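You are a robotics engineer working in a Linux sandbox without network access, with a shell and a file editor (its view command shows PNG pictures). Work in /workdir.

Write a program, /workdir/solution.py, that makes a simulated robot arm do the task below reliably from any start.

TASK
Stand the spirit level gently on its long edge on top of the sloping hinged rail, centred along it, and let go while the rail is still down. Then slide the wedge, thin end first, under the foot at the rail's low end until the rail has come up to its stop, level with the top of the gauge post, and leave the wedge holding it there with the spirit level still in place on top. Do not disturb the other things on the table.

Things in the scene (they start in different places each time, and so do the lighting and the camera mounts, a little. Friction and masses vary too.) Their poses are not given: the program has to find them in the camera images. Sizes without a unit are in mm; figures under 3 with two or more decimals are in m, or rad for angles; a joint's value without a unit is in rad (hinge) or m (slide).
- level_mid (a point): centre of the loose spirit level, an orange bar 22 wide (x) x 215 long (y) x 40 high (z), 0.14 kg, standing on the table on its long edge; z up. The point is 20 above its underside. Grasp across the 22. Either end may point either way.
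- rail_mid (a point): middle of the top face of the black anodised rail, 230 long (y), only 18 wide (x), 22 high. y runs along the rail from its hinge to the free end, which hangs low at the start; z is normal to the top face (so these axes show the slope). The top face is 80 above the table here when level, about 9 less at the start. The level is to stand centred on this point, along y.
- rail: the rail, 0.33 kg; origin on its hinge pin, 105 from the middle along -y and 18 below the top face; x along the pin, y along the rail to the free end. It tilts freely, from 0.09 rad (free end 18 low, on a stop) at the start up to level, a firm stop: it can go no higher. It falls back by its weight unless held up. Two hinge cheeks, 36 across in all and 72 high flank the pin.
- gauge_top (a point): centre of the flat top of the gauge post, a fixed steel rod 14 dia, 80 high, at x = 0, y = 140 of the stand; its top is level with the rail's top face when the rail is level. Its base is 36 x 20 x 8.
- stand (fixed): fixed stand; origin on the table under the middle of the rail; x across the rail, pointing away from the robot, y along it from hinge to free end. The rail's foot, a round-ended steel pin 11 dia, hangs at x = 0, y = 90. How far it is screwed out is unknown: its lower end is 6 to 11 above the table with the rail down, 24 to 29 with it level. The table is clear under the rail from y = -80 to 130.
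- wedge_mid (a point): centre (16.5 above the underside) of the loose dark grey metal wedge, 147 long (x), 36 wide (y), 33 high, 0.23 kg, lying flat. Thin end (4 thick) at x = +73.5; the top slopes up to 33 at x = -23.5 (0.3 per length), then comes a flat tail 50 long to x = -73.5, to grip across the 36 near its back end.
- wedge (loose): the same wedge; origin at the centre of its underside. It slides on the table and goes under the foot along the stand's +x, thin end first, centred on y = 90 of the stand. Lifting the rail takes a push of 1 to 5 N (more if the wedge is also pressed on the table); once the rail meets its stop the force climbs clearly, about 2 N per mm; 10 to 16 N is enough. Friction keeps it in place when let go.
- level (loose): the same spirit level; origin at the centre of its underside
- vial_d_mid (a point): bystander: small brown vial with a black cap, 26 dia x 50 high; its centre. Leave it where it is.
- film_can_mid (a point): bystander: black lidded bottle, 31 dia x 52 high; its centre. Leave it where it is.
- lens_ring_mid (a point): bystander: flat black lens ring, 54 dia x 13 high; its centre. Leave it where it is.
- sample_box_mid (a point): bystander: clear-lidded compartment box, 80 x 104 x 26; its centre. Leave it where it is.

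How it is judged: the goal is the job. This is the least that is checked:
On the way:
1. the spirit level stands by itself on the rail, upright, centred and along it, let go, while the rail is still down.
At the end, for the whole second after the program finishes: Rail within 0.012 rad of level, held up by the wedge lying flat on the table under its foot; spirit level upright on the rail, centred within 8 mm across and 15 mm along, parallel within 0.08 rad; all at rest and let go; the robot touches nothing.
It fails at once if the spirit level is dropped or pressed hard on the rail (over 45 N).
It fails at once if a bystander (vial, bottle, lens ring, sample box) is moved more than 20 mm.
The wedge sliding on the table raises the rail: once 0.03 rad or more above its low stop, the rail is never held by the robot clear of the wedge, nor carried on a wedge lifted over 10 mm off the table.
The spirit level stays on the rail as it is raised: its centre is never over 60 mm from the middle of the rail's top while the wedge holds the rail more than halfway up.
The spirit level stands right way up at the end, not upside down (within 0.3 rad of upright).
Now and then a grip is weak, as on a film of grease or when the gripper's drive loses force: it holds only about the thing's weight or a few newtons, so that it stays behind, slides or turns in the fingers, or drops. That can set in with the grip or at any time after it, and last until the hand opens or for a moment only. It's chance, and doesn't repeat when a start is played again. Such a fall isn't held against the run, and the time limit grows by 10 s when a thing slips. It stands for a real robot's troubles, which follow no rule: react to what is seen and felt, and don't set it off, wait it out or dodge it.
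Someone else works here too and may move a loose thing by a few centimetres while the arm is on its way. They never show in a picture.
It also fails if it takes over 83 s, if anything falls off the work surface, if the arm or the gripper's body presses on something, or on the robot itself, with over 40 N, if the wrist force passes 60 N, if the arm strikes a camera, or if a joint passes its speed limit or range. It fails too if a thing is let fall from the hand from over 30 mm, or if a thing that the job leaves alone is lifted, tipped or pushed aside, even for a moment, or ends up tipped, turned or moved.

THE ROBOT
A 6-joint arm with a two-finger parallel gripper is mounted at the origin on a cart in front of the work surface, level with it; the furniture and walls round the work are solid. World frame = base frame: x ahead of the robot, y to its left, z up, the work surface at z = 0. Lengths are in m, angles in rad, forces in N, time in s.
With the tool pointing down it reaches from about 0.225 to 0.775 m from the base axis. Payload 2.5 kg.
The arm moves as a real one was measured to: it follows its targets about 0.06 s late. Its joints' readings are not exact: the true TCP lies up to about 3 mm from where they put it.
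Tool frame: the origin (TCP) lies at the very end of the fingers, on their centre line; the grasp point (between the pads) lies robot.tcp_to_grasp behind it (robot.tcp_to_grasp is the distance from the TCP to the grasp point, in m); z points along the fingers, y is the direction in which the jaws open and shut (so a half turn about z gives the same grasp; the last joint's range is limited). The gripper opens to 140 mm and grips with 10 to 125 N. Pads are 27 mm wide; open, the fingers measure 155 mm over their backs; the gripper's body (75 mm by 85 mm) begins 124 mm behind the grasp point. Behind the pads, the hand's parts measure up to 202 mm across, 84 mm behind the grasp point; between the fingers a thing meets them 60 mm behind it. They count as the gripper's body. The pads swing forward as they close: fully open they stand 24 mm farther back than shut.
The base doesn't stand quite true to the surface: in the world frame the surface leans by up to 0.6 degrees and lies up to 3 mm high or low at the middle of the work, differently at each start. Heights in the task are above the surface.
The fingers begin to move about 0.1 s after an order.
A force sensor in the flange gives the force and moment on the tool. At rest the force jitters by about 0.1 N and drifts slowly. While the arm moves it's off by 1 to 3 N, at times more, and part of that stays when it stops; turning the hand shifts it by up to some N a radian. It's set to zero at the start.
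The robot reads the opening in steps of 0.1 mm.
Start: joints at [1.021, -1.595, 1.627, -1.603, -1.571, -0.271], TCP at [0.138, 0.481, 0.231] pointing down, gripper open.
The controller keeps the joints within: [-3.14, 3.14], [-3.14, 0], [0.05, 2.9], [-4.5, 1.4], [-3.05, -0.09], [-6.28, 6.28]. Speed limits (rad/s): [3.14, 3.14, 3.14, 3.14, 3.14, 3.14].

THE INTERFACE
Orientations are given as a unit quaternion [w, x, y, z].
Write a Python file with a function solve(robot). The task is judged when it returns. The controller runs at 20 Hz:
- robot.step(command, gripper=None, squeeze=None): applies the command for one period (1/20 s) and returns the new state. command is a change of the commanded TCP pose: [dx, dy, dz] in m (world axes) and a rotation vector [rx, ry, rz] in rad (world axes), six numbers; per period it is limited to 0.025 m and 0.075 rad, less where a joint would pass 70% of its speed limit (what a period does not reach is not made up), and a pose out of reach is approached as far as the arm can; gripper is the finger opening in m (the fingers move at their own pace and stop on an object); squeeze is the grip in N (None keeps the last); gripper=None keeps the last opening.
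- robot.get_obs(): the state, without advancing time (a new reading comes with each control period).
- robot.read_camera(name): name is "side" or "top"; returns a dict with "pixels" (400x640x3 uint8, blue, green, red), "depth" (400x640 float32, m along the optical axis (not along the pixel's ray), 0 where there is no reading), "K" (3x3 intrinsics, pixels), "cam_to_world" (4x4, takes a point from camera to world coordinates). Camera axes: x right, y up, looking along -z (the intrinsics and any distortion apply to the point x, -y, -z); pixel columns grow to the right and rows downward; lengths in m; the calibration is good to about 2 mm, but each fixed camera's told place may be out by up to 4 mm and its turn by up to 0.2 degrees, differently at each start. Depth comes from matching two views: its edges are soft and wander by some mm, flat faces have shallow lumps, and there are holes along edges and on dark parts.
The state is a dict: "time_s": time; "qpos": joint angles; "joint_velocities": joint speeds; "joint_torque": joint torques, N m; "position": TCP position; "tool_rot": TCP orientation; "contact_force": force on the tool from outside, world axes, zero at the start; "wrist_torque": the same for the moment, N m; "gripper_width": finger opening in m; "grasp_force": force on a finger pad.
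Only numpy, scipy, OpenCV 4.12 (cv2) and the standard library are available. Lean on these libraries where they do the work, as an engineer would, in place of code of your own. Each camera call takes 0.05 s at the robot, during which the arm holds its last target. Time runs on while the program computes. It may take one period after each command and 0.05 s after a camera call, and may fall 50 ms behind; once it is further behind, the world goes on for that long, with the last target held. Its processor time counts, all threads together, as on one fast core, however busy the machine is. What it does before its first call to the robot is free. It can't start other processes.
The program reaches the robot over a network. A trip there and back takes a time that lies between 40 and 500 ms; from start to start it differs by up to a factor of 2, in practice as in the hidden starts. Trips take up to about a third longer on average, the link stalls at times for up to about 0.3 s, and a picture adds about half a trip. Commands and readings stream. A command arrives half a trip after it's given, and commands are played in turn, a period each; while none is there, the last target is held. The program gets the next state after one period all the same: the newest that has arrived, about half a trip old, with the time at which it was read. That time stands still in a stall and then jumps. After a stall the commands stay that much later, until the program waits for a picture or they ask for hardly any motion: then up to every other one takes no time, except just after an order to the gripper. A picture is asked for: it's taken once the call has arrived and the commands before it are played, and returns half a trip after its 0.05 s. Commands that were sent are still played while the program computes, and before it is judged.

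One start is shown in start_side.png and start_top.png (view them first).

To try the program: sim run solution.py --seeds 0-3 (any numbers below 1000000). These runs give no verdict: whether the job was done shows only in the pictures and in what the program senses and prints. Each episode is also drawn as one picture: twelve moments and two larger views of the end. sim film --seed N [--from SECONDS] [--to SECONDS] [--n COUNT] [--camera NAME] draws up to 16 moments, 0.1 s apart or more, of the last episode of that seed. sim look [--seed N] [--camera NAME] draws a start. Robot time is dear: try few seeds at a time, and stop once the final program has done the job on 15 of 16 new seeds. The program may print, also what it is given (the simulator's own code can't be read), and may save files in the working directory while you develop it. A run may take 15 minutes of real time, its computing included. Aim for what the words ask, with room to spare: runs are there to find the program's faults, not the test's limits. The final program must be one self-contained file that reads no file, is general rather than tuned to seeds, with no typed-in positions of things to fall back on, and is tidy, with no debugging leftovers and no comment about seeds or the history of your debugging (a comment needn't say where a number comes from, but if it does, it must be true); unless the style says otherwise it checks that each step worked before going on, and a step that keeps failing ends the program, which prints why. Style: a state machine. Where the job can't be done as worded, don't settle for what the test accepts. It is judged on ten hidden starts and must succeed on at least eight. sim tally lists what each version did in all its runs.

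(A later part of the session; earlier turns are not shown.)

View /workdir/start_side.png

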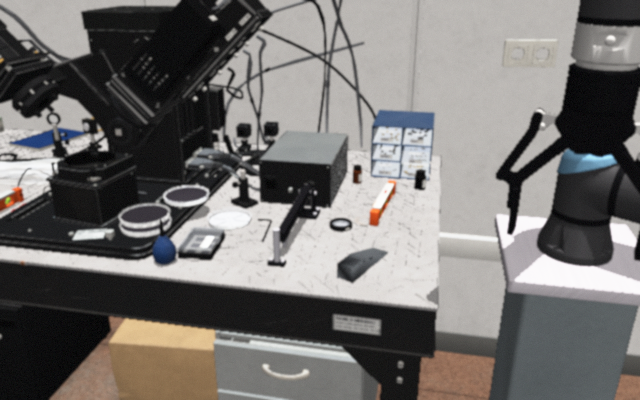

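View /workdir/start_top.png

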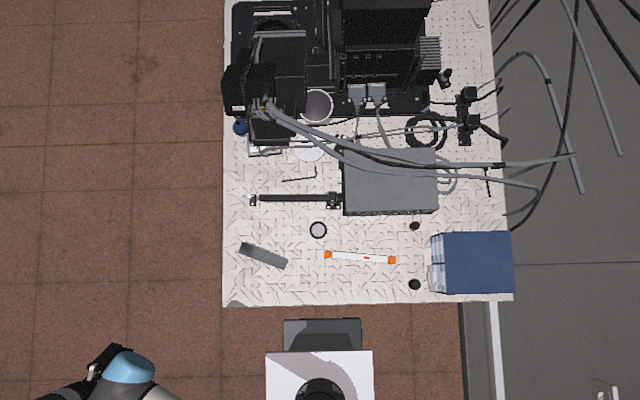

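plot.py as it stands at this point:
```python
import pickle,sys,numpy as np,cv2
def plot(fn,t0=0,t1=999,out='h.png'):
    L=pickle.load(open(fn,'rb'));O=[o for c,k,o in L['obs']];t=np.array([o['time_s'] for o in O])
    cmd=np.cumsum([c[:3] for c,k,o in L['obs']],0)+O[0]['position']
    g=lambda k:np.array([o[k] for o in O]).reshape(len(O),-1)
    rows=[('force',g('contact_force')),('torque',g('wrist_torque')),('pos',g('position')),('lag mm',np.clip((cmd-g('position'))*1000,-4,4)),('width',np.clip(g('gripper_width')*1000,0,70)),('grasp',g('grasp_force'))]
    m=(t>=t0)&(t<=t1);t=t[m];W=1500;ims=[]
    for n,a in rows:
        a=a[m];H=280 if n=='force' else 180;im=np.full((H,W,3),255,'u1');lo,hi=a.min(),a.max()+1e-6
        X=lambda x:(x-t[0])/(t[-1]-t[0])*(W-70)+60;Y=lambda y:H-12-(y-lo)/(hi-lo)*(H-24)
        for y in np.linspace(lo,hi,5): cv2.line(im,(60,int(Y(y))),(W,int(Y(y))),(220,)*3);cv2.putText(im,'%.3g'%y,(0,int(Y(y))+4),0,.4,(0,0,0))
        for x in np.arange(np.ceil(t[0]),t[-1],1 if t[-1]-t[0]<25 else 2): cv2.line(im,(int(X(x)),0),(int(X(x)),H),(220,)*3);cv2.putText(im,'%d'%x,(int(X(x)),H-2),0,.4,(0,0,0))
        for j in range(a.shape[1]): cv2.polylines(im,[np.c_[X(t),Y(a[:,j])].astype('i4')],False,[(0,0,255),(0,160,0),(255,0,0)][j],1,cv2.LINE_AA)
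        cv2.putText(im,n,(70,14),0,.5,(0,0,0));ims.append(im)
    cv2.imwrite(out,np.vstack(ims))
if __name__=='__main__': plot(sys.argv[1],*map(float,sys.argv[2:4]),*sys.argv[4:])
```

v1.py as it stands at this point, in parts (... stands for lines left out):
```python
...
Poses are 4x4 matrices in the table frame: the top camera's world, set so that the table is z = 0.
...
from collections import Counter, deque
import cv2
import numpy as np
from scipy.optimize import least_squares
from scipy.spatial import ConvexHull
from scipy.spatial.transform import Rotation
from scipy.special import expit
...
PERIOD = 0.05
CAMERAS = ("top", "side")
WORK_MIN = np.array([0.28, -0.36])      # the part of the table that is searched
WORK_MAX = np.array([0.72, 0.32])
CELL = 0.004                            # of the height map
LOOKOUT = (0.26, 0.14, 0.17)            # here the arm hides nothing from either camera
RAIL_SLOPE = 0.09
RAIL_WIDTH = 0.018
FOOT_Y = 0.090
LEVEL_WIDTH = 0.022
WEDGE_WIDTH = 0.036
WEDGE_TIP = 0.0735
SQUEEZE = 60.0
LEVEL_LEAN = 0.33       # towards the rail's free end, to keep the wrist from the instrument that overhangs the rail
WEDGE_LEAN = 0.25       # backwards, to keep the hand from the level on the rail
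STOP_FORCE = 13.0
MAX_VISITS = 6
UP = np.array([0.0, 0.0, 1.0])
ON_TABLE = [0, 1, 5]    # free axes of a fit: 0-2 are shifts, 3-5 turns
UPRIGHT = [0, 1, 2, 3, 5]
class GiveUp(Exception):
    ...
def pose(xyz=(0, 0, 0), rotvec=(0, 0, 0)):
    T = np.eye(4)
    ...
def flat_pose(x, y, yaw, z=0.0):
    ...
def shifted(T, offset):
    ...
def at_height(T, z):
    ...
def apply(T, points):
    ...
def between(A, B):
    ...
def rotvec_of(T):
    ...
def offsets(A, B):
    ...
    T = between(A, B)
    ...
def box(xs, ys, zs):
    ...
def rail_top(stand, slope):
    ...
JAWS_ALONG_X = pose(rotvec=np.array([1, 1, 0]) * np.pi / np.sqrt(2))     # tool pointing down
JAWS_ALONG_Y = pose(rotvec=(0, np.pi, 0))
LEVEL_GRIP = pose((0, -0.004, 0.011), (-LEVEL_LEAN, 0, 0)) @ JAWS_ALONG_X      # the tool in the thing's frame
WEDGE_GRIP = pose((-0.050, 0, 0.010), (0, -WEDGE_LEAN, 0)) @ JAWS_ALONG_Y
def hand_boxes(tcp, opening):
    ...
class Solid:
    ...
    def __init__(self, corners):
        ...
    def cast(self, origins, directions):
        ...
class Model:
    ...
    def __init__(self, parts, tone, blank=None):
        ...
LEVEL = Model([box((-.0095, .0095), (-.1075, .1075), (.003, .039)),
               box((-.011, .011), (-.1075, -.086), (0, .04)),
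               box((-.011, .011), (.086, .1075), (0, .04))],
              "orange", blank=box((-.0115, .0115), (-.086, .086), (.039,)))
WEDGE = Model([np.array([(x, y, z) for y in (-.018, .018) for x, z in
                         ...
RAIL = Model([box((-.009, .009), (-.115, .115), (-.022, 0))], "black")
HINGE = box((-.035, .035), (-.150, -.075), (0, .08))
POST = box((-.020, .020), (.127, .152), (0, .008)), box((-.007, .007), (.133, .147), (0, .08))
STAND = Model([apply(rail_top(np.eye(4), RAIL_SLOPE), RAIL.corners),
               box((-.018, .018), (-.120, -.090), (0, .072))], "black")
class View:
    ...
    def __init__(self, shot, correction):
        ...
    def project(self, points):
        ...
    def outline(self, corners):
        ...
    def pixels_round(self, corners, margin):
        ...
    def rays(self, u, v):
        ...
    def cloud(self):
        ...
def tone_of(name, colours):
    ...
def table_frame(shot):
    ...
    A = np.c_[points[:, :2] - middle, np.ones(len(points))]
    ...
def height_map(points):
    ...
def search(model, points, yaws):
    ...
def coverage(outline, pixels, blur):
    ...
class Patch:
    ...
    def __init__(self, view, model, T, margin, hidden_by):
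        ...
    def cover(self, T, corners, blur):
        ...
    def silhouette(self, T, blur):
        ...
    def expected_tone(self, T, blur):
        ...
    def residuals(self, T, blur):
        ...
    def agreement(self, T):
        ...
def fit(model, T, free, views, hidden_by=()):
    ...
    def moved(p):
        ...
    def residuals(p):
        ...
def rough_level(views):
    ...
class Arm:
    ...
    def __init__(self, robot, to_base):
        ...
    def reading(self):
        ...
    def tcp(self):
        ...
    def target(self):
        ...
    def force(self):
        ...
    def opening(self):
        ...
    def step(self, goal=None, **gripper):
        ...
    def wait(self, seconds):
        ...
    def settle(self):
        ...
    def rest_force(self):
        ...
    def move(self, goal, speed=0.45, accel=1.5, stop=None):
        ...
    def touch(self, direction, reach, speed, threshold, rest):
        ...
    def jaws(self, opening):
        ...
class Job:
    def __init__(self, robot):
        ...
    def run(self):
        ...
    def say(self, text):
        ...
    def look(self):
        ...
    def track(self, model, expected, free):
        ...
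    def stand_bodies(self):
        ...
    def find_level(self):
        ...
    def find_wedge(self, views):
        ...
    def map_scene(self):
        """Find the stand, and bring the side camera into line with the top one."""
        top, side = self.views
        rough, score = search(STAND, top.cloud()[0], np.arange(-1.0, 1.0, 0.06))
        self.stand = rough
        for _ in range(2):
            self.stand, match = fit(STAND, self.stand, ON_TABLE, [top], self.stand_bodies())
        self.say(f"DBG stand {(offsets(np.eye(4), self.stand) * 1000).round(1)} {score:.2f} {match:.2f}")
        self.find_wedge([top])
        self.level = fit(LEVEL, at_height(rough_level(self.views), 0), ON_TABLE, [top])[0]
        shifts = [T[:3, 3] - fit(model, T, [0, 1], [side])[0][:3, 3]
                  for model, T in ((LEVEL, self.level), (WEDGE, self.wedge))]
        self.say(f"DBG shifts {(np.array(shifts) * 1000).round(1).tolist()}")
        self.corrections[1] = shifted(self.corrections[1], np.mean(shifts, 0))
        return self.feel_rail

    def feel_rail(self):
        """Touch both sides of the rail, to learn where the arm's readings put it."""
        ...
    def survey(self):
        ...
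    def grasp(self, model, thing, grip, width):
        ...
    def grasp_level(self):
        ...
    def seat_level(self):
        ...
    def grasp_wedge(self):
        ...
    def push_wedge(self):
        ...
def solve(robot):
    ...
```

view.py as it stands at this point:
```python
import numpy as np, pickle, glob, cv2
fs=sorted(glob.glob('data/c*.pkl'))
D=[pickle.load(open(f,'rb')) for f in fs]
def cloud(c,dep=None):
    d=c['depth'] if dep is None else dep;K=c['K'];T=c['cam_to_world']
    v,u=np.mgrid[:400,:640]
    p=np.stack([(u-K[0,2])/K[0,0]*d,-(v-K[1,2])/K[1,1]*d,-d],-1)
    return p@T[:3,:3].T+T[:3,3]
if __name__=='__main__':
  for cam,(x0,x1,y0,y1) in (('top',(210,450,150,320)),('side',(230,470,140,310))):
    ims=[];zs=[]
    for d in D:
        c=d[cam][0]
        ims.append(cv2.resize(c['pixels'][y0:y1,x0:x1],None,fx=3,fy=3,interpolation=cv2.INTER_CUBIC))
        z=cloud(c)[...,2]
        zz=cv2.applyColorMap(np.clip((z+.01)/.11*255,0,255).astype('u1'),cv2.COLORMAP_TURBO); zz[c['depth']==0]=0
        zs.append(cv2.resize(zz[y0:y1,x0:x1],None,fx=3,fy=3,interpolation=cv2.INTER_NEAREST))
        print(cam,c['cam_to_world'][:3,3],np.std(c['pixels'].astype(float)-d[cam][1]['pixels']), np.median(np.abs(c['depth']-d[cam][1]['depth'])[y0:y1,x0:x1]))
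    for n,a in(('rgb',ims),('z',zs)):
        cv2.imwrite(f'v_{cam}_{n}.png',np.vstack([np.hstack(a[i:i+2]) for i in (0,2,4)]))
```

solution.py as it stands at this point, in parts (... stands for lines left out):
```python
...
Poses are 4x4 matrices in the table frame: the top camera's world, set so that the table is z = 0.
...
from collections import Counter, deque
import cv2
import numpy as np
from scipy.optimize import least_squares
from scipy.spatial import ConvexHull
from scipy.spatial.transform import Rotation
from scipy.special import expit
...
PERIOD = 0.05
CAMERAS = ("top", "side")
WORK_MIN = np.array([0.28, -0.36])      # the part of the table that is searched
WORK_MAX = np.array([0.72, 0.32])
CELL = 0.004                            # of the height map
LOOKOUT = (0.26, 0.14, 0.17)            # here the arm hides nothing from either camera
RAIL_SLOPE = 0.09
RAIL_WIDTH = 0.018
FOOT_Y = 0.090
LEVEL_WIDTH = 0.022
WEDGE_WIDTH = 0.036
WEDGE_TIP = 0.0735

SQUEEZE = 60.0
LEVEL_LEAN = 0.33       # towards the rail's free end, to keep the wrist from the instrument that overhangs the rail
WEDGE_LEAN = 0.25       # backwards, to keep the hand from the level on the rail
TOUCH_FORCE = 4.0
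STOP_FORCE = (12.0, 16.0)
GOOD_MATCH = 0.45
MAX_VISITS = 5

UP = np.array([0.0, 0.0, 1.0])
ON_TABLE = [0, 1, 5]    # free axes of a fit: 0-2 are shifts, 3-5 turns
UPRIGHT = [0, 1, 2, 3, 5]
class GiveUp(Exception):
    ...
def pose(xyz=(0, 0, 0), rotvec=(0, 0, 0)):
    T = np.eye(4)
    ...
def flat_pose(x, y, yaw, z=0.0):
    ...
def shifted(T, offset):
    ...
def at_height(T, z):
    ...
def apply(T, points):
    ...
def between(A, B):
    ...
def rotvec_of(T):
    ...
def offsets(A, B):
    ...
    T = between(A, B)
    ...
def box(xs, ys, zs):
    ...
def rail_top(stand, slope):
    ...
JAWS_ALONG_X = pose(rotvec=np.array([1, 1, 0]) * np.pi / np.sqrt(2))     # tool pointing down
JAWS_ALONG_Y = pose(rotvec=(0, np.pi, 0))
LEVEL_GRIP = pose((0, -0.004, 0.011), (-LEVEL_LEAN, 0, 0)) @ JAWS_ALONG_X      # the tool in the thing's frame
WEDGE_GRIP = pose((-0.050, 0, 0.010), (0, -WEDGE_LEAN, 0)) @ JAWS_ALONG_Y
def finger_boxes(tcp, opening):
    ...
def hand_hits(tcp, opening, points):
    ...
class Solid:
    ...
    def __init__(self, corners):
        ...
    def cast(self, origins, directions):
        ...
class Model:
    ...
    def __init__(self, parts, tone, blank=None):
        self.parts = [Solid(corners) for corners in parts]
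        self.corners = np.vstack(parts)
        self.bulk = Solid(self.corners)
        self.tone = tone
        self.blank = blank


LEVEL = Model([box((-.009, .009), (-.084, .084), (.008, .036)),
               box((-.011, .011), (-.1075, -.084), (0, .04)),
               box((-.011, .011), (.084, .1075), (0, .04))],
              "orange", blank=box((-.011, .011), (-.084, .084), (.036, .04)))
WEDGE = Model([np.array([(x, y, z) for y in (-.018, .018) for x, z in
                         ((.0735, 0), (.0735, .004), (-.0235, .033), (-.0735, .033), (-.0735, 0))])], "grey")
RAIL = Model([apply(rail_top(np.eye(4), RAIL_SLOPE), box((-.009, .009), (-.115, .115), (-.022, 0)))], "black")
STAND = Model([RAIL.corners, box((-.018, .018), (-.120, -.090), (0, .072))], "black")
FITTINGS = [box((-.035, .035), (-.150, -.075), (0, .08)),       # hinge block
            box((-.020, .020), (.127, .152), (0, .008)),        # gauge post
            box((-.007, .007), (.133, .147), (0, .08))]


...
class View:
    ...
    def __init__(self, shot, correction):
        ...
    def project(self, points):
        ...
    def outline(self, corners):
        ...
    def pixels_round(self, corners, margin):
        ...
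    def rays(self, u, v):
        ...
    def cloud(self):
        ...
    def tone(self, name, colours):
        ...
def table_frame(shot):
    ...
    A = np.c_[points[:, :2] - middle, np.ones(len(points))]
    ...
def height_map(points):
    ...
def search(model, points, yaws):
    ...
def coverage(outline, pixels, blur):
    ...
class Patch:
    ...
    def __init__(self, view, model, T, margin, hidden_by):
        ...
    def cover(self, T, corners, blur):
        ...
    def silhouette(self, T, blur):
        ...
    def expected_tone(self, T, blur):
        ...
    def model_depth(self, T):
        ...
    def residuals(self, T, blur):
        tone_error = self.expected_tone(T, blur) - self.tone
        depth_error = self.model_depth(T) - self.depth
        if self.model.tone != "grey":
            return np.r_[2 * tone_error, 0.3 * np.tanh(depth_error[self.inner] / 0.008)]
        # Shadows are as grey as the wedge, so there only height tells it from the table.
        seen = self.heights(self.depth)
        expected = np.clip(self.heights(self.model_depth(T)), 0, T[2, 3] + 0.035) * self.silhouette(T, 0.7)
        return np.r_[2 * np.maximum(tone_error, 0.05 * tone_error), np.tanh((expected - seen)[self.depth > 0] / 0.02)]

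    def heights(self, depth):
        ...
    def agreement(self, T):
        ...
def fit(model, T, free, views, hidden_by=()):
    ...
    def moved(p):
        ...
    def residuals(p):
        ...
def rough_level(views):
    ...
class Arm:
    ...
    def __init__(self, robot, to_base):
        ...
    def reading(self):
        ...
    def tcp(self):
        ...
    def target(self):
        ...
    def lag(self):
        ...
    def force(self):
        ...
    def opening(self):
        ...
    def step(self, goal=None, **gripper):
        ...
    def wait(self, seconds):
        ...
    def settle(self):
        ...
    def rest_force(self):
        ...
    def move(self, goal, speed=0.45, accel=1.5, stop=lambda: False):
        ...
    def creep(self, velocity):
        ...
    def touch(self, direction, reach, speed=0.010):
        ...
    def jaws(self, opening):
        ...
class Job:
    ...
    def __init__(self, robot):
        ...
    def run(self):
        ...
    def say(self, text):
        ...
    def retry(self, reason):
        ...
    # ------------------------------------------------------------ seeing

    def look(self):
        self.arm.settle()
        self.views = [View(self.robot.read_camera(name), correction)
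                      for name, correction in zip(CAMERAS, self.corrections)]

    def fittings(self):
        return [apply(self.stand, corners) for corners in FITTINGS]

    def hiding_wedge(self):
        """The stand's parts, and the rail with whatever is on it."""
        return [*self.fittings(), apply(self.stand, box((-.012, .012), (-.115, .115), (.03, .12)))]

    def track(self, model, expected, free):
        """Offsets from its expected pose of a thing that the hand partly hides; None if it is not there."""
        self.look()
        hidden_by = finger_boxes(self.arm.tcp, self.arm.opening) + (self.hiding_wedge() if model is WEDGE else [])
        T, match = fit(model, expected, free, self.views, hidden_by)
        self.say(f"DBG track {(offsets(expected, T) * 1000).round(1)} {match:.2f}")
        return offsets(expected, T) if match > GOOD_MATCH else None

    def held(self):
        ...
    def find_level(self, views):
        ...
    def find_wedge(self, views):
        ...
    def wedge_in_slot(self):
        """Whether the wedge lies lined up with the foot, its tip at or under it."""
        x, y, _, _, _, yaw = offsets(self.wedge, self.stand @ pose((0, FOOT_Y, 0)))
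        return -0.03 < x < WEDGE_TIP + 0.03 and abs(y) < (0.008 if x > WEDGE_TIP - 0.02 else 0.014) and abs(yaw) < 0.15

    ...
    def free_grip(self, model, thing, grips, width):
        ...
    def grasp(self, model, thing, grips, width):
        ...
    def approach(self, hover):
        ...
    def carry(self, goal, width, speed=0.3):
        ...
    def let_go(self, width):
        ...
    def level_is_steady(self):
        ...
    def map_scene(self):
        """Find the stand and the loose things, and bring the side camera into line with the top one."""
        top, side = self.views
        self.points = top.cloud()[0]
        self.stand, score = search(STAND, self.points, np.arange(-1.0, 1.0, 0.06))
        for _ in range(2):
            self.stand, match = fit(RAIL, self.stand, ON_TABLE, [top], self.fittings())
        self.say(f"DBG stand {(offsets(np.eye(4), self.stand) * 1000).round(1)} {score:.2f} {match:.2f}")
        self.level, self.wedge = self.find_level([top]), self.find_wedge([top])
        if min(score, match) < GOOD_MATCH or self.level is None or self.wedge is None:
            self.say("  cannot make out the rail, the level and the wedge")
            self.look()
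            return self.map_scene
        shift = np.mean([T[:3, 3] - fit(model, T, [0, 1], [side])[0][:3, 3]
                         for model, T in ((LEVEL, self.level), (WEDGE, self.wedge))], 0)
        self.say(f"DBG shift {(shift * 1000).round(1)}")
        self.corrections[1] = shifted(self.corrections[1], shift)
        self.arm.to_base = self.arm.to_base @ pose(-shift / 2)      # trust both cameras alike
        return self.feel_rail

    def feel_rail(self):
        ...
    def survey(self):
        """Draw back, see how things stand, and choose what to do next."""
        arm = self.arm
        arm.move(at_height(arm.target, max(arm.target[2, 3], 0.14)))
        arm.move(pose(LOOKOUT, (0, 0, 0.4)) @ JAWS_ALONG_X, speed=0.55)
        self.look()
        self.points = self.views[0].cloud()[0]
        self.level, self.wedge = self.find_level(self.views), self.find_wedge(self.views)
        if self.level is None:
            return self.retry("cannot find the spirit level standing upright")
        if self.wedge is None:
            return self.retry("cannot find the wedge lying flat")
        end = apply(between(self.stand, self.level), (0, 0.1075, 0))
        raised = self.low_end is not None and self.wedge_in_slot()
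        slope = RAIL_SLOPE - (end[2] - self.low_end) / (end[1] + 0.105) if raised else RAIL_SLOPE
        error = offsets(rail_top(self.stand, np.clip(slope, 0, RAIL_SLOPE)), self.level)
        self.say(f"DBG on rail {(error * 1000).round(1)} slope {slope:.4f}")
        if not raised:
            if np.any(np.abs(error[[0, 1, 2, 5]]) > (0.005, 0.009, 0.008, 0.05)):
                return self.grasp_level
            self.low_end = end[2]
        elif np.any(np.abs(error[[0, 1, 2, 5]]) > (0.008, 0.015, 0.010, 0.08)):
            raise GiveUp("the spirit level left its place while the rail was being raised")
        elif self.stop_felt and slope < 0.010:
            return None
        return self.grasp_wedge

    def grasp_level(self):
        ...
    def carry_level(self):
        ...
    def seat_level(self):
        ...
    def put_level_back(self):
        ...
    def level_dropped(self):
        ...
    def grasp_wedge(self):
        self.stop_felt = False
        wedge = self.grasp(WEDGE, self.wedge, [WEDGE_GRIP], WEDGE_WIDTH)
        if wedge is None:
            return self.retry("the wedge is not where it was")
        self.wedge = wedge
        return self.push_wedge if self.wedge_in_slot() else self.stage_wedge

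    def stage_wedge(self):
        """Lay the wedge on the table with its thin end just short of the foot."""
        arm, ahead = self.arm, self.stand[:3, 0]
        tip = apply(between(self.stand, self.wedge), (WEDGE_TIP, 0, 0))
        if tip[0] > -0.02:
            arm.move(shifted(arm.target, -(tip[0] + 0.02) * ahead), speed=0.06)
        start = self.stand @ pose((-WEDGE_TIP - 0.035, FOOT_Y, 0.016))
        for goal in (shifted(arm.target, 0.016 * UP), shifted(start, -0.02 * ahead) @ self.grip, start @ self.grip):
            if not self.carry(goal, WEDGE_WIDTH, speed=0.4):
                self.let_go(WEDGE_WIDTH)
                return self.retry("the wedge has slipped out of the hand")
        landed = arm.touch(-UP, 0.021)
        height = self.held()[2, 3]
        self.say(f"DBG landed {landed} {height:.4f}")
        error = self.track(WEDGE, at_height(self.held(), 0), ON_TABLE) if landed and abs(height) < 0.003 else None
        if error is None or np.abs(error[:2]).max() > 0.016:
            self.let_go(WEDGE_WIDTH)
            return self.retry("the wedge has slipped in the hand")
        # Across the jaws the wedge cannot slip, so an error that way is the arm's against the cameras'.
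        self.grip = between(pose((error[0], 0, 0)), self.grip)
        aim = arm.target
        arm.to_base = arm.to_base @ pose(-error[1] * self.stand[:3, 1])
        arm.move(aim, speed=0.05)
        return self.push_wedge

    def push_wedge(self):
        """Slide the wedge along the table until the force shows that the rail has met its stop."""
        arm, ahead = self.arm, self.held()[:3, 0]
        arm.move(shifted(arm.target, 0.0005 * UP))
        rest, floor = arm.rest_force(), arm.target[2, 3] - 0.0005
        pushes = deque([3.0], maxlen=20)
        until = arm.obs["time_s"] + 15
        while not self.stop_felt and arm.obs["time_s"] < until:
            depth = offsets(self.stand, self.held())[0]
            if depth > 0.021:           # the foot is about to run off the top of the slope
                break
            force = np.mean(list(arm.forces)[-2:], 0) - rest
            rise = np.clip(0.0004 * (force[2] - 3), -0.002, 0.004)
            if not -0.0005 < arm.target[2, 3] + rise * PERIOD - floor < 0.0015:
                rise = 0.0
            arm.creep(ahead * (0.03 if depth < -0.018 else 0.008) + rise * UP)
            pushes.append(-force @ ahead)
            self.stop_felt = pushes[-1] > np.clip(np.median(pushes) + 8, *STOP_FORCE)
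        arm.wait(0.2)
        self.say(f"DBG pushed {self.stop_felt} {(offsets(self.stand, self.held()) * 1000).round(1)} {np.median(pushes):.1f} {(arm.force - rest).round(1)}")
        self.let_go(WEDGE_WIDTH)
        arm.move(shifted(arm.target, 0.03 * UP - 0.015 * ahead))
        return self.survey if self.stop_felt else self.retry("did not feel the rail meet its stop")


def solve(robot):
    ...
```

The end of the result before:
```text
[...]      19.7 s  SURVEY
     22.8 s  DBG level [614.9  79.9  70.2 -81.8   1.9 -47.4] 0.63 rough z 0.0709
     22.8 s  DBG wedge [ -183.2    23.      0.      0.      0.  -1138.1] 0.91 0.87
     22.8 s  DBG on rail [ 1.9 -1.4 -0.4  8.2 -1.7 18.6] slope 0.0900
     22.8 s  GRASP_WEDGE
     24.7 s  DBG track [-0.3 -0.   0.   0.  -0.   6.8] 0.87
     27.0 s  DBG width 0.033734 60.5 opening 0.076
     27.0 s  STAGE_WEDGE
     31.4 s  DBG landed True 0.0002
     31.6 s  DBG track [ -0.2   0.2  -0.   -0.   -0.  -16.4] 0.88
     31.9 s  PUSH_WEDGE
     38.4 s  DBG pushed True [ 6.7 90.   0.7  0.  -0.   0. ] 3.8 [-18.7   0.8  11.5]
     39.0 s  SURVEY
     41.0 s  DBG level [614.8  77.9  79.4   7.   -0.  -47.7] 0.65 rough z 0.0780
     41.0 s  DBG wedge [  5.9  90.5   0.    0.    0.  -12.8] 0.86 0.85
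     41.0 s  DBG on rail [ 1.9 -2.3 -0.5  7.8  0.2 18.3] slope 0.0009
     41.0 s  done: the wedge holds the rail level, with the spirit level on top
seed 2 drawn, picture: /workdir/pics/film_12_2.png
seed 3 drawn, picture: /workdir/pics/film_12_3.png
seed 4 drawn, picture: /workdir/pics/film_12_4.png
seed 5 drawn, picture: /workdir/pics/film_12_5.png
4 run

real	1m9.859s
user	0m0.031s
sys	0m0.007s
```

```bash
cd /workdir; python3 plot.py logs/226159_1279.pkl 27 54; cat > t4.py <<'E'
import pickle,glob
from solution import *
ims=[]
for fn in sorted(glob.glob('logs/226159*')):
    L=pickle.load(open(fn,'rb'))
    F=L['fits'];st=F[1][6][0];Tc=F[1][4][0];R=rail_top(st,.09)
    n=[f[0] for f in F if f[1]=='orange' and not f[5] and f[6][0][2,3]>.05][0]
    col=[]
    for k,z in ((0,0),(n-2,.04)):
        shot=L['shots'][k][2];v=View(shot,Tc@np.linalg.inv(shot['cam_to_world']))
        a,y=np.mgrid[-.03:.03:.0004,-.15:.16:.0004]
        P=np.stack([-a,-y+.01,a*0+z],-1)
        uv=v.project(apply(R,P.reshape(-1,3))).reshape(*a.shape,2).astype('f4')
        im=cv2.remap(v.pixels,uv[...,0],uv[...,1],cv2.INTER_CUBIC); im=(255*(im/255)**(.7 if z==0 else 2)).astype('u1')
        w,l=(.009,.115) if z==0 else (.011,.1075)
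        cv2.rectangle(im,(int((.16-l)/.0004),int(75-w/.0004)),(int((.16+l)/.0004),int(75+w/.0004)),(0,255,0));col.append(im)
    ims.append(np.hstack(col))
cv2.imwrite('z.png',np.vstack(ims))
E
python3 t4.py
```

View /workdir/h.png

View /workdir/z.png

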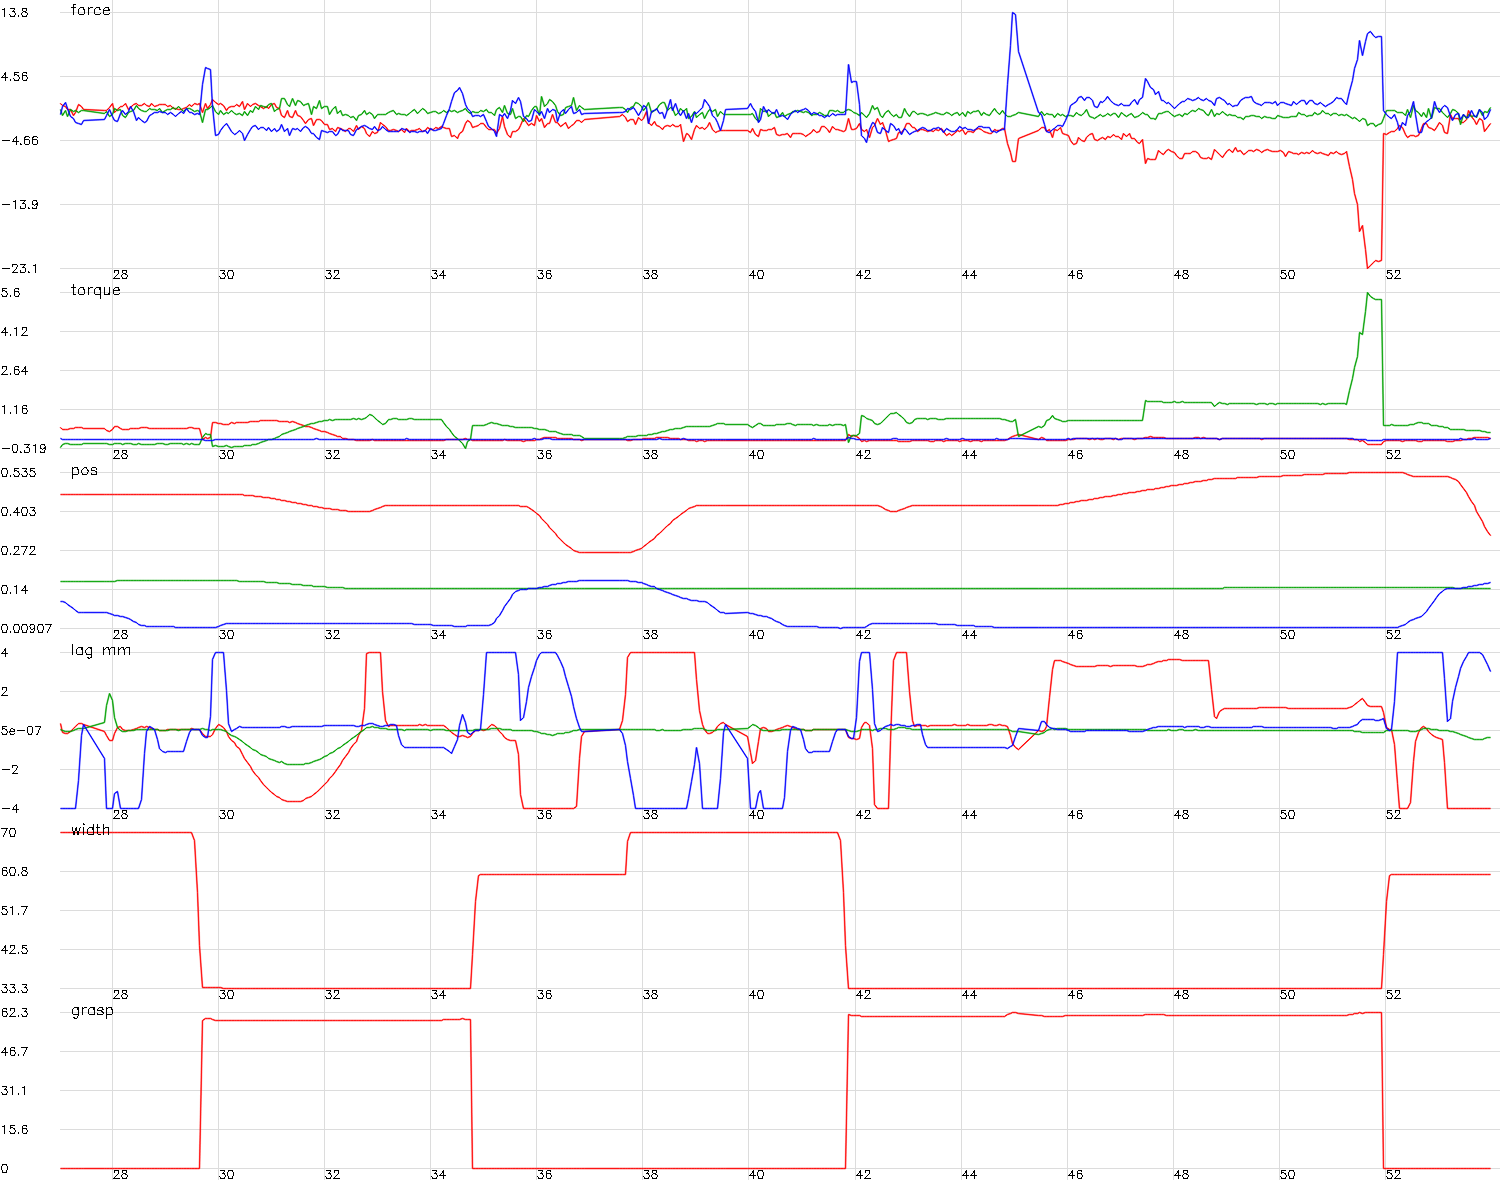

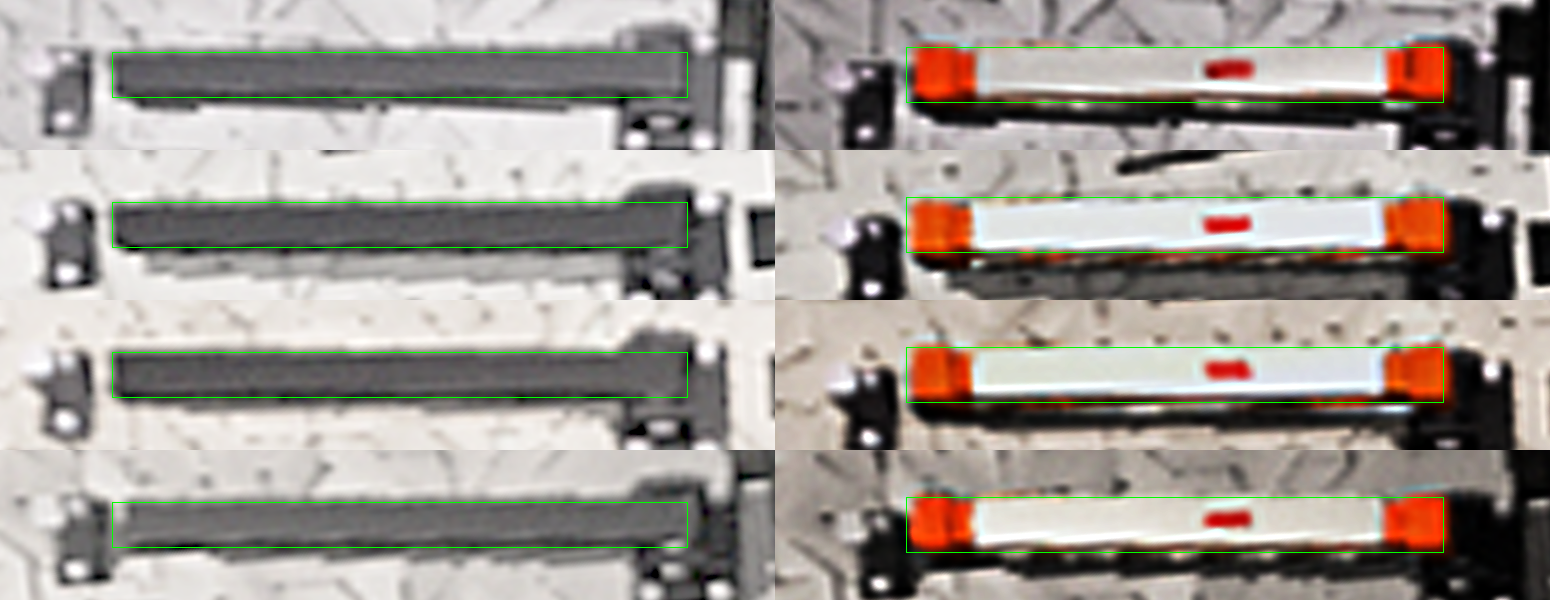

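```bash
cd /workdir; cat > ed.py <<'E'
s=open('solution.py').read()
def rep(a,b):
    global s
    assert s.count(a)==1,a
    s=s.replace(a,b)
def span(a,b,new):
    global s
    i=s.index(a); j=s.index(b,i) if b else len(s)
    s=s[:i]+new+s[j:]
def save(): open('solution.py','w').write(s)
E
python3 - <<'E'
from ed import *
rep(', speed=0.55)',')')
rep('STOP_FORCE = (12.0, 16.0)','STOP_FORCE = (11.0, 14.0)')
rep('np.median(pushes) + 8','np.median(pushes) + 7')
span('RAIL = Model(','\n\n# ------','''RAIL = apply(rail_top(np.eye(4), RAIL_SLOPE), box((-.009, .009), (-.115, .115), (-.022, 0)))
CHEEKS = box((-.018, .018), (-.120, -.090), (0, .072))
HINGE_BLOCK = box((-.035, .035), (-.150, -.075), (0, .08))      # encloses the cheeks and their base
POST = box((-.007, .007), (.133, .147), (0, .08))
POST_BASE = box((-.018, .018), (.130, .150), (0, .008))
STAND_RELIEF = Model([RAIL, CHEEKS, POST], "black")
STAND_SHADE = Model([RAIL, POST_BASE], "black", blank=POST)
''')
rep('''        if self.model.tone != "grey":
            return''','''        if self.model.tone == "black":
            return 2 * tone_error
        if self.model.tone == "orange":
            return''')
span('    def fittings(self)','    def track(','''    def hiding_wedge(self):
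        """The stand's parts, and the rail with whatever is on it."""
        laden_rail = box((-.012, .012), (-.115, .115), (.03, .12))
        return [apply(self.stand, corners) for corners in (HINGE_BLOCK, POST, POST_BASE, laden_rail)]

''')
rep('search(STAND,','search(STAND_RELIEF,')
rep('fit(RAIL, self.stand, ON_TABLE, [top], self.fittings())','fit(STAND_SHADE, self.stand, ON_TABLE, [top], [apply(self.stand, HINGE_BLOCK)])')
span('        if min(score, match) <','        self.say(f"DBG shift','''        shifts = [T[:3, 3] - fit(model, T, [0, 1], [side])[0][:3, 3]
                  for model, T in ((LEVEL, self.level), (WEDGE, self.wedge)) if T is not None]
        if min(score, match) < GOOD_MATCH or len(shifts) < 2 or np.linalg.norm(shifts[0] - shifts[1]) > 0.010:
            self.say("  cannot make out the rail, the level and the wedge in both cameras")
            self.look()
            return self.map_scene
        shift = np.mean(shifts, 0)
''')
rep('DBG shift {(shift * 1000).round(1)}','DBG shift {(np.array(shifts) * 1000).round(1).tolist()}')
rep('''        return -0.03 < x < WEDGE_TIP + 0.03 and abs(y) < (0.008 if x > WEDGE_TIP - 0.02 else 0.014) and abs(yaw) < 0.15''',
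'''        return -0.03 < x < WEDGE_TIP + 0.05 and abs(y) < WEDGE_WIDTH / 2 and abs(yaw) < 0.2''')
rep('its tip at or under it','its tip just short of it or past it')
rep('return self.push_wedge if self.wedge_in_slot()','return self.aim_wedge if self.wedge_in_slot()')
span('        error = self.track(WEDGE, at_height','    def push_wedge','''        if not landed or abs(height) > 0.003:
            self.let_go(WEDGE_WIDTH)
            return self.retry("the wedge has slipped in the hand")
        arm.move(shifted(arm.target, 0.0005 * UP))
        return self.aim_wedge

    def aim_wedge(self):
        """Look at the wedge in the hand and slide it onto the line through the foot."""
        arm = self.arm
        error = self.track(WEDGE, at_height(self.held(), 0), ON_TABLE)
        if error is None or np.abs(error[:2]).max() > 0.016:
            self.let_go(WEDGE_WIDTH)
            return self.retry("the wedge is not in the hand as it should be")
        # Across the jaws the wedge cannot slip, so an error that way is the arm's against the cameras'.
        arm.to_base = arm.to_base @ pose(-error[1] * self.held()[:3, 1])
        self.grip = between(pose((error[0], 0, 0)), self.grip)
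        depth, _, height = offsets(self.stand, self.held())[:3]
        arm.move(self.stand @ pose((depth, FOOT_Y, height)) @ self.grip, speed=0.05)
        return self.push_wedge

''')
rep('''        arm, ahead = self.arm, self.held()[:3, 0]
        arm.move(shifted(arm.target, 0.0005 * UP))
        rest, floor = arm.rest_force(), arm.target[2, 3] - 0.0005
''','''        arm, ahead = self.arm, self.stand[:3, 0]
        rest, height = arm.rest_force(), arm.target[2, 3]
''')
rep('if not -0.0005 < arm.target[2, 3] + rise * PERIOD - floor < 0.0015:','if abs(arm.target[2, 3] + rise * PERIOD - height) > 0.0012:')
save()
E
cat > t5.py <<'E'
import pickle,glob,sys
from solution import *
np.set_printoptions(suppress=True)
ims=[]
for fn in sorted(glob.glob('data/c*.pkl')):
    d=pickle.load(open(fn,'rb'));o=[]
    for shot in d['top'][:3]:
        v=View(shot,np.linalg.inv(table_frame(shot)))
        st,sc=search(STAND_RELIEF,v.cloud()[0],np.arange(-1,1,.06)); s0=st
        for _ in range(2): st,m=fit(STAND_SHADE,st,ON_TABLE,[v],[apply(st,HINGE_BLOCK)])
        o+=[(offsets(np.eye(4),st)[[0,1,5]]*1000).round(1),round(m,2),round(offsets(st,s0)[1]*1000)]
    print(*o)
    a,y=np.mgrid[-.03:.03:.0004,-.15:.16:.0004]
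    P=np.stack([-a,-y+.01,a*0],-1)
    uv=v.project(apply(rail_top(st,.09),P.reshape(-1,3))).reshape(*a.shape,2).astype('f4')
    im=cv2.remap(v.pixels,uv[...,0],uv[...,1],cv2.INTER_CUBIC)
    cv2.rectangle(im,(int((.16-.115)/.0004),int(75-.009/.0004)),(int((.16+.115)/.0004),int(75+.009/.0004)),(0,255,0));ims.append(im)
cv2.imwrite('z.png',np.vstack(ims))
E
python3 t5.py
```

View /workdir/z.png

```text
[ 589.5   63.9 -133.2] 0.75 5 [ 589.5   63.7 -132.8] 0.75 5 [ 589.5   63.7 -133.4] 0.75 1
[576.6  56.9  15.2] 0.76 3 [576.6  56.8  15.3] 0.76 3 [576.5  56.8  14.7] 0.76 3
[ 608.    62.4 -159.9] 0.76 2 [ 608.    62.4 -159.8] 0.76 2 [ 607.9   62.4 -159.7] 0.76 2
[596.5  95.2 132.3] 0.7 -4 [596.6  95.2 132.7] 0.7 -4 [596.5  95.2 132.4] 0.71 0
[613.3  84.2 -68.2] 0.77 0 [613.2  84.3 -68.5] 0.77 0 [613.2  84.2 -69.5] 0.77 0
[ 618.2   72.1 -131.1] 0.76 0 [ 618.3   72.1 -131. ] 0.76 0 [ 618.3   71.9 -130.5] 0.76 0
```

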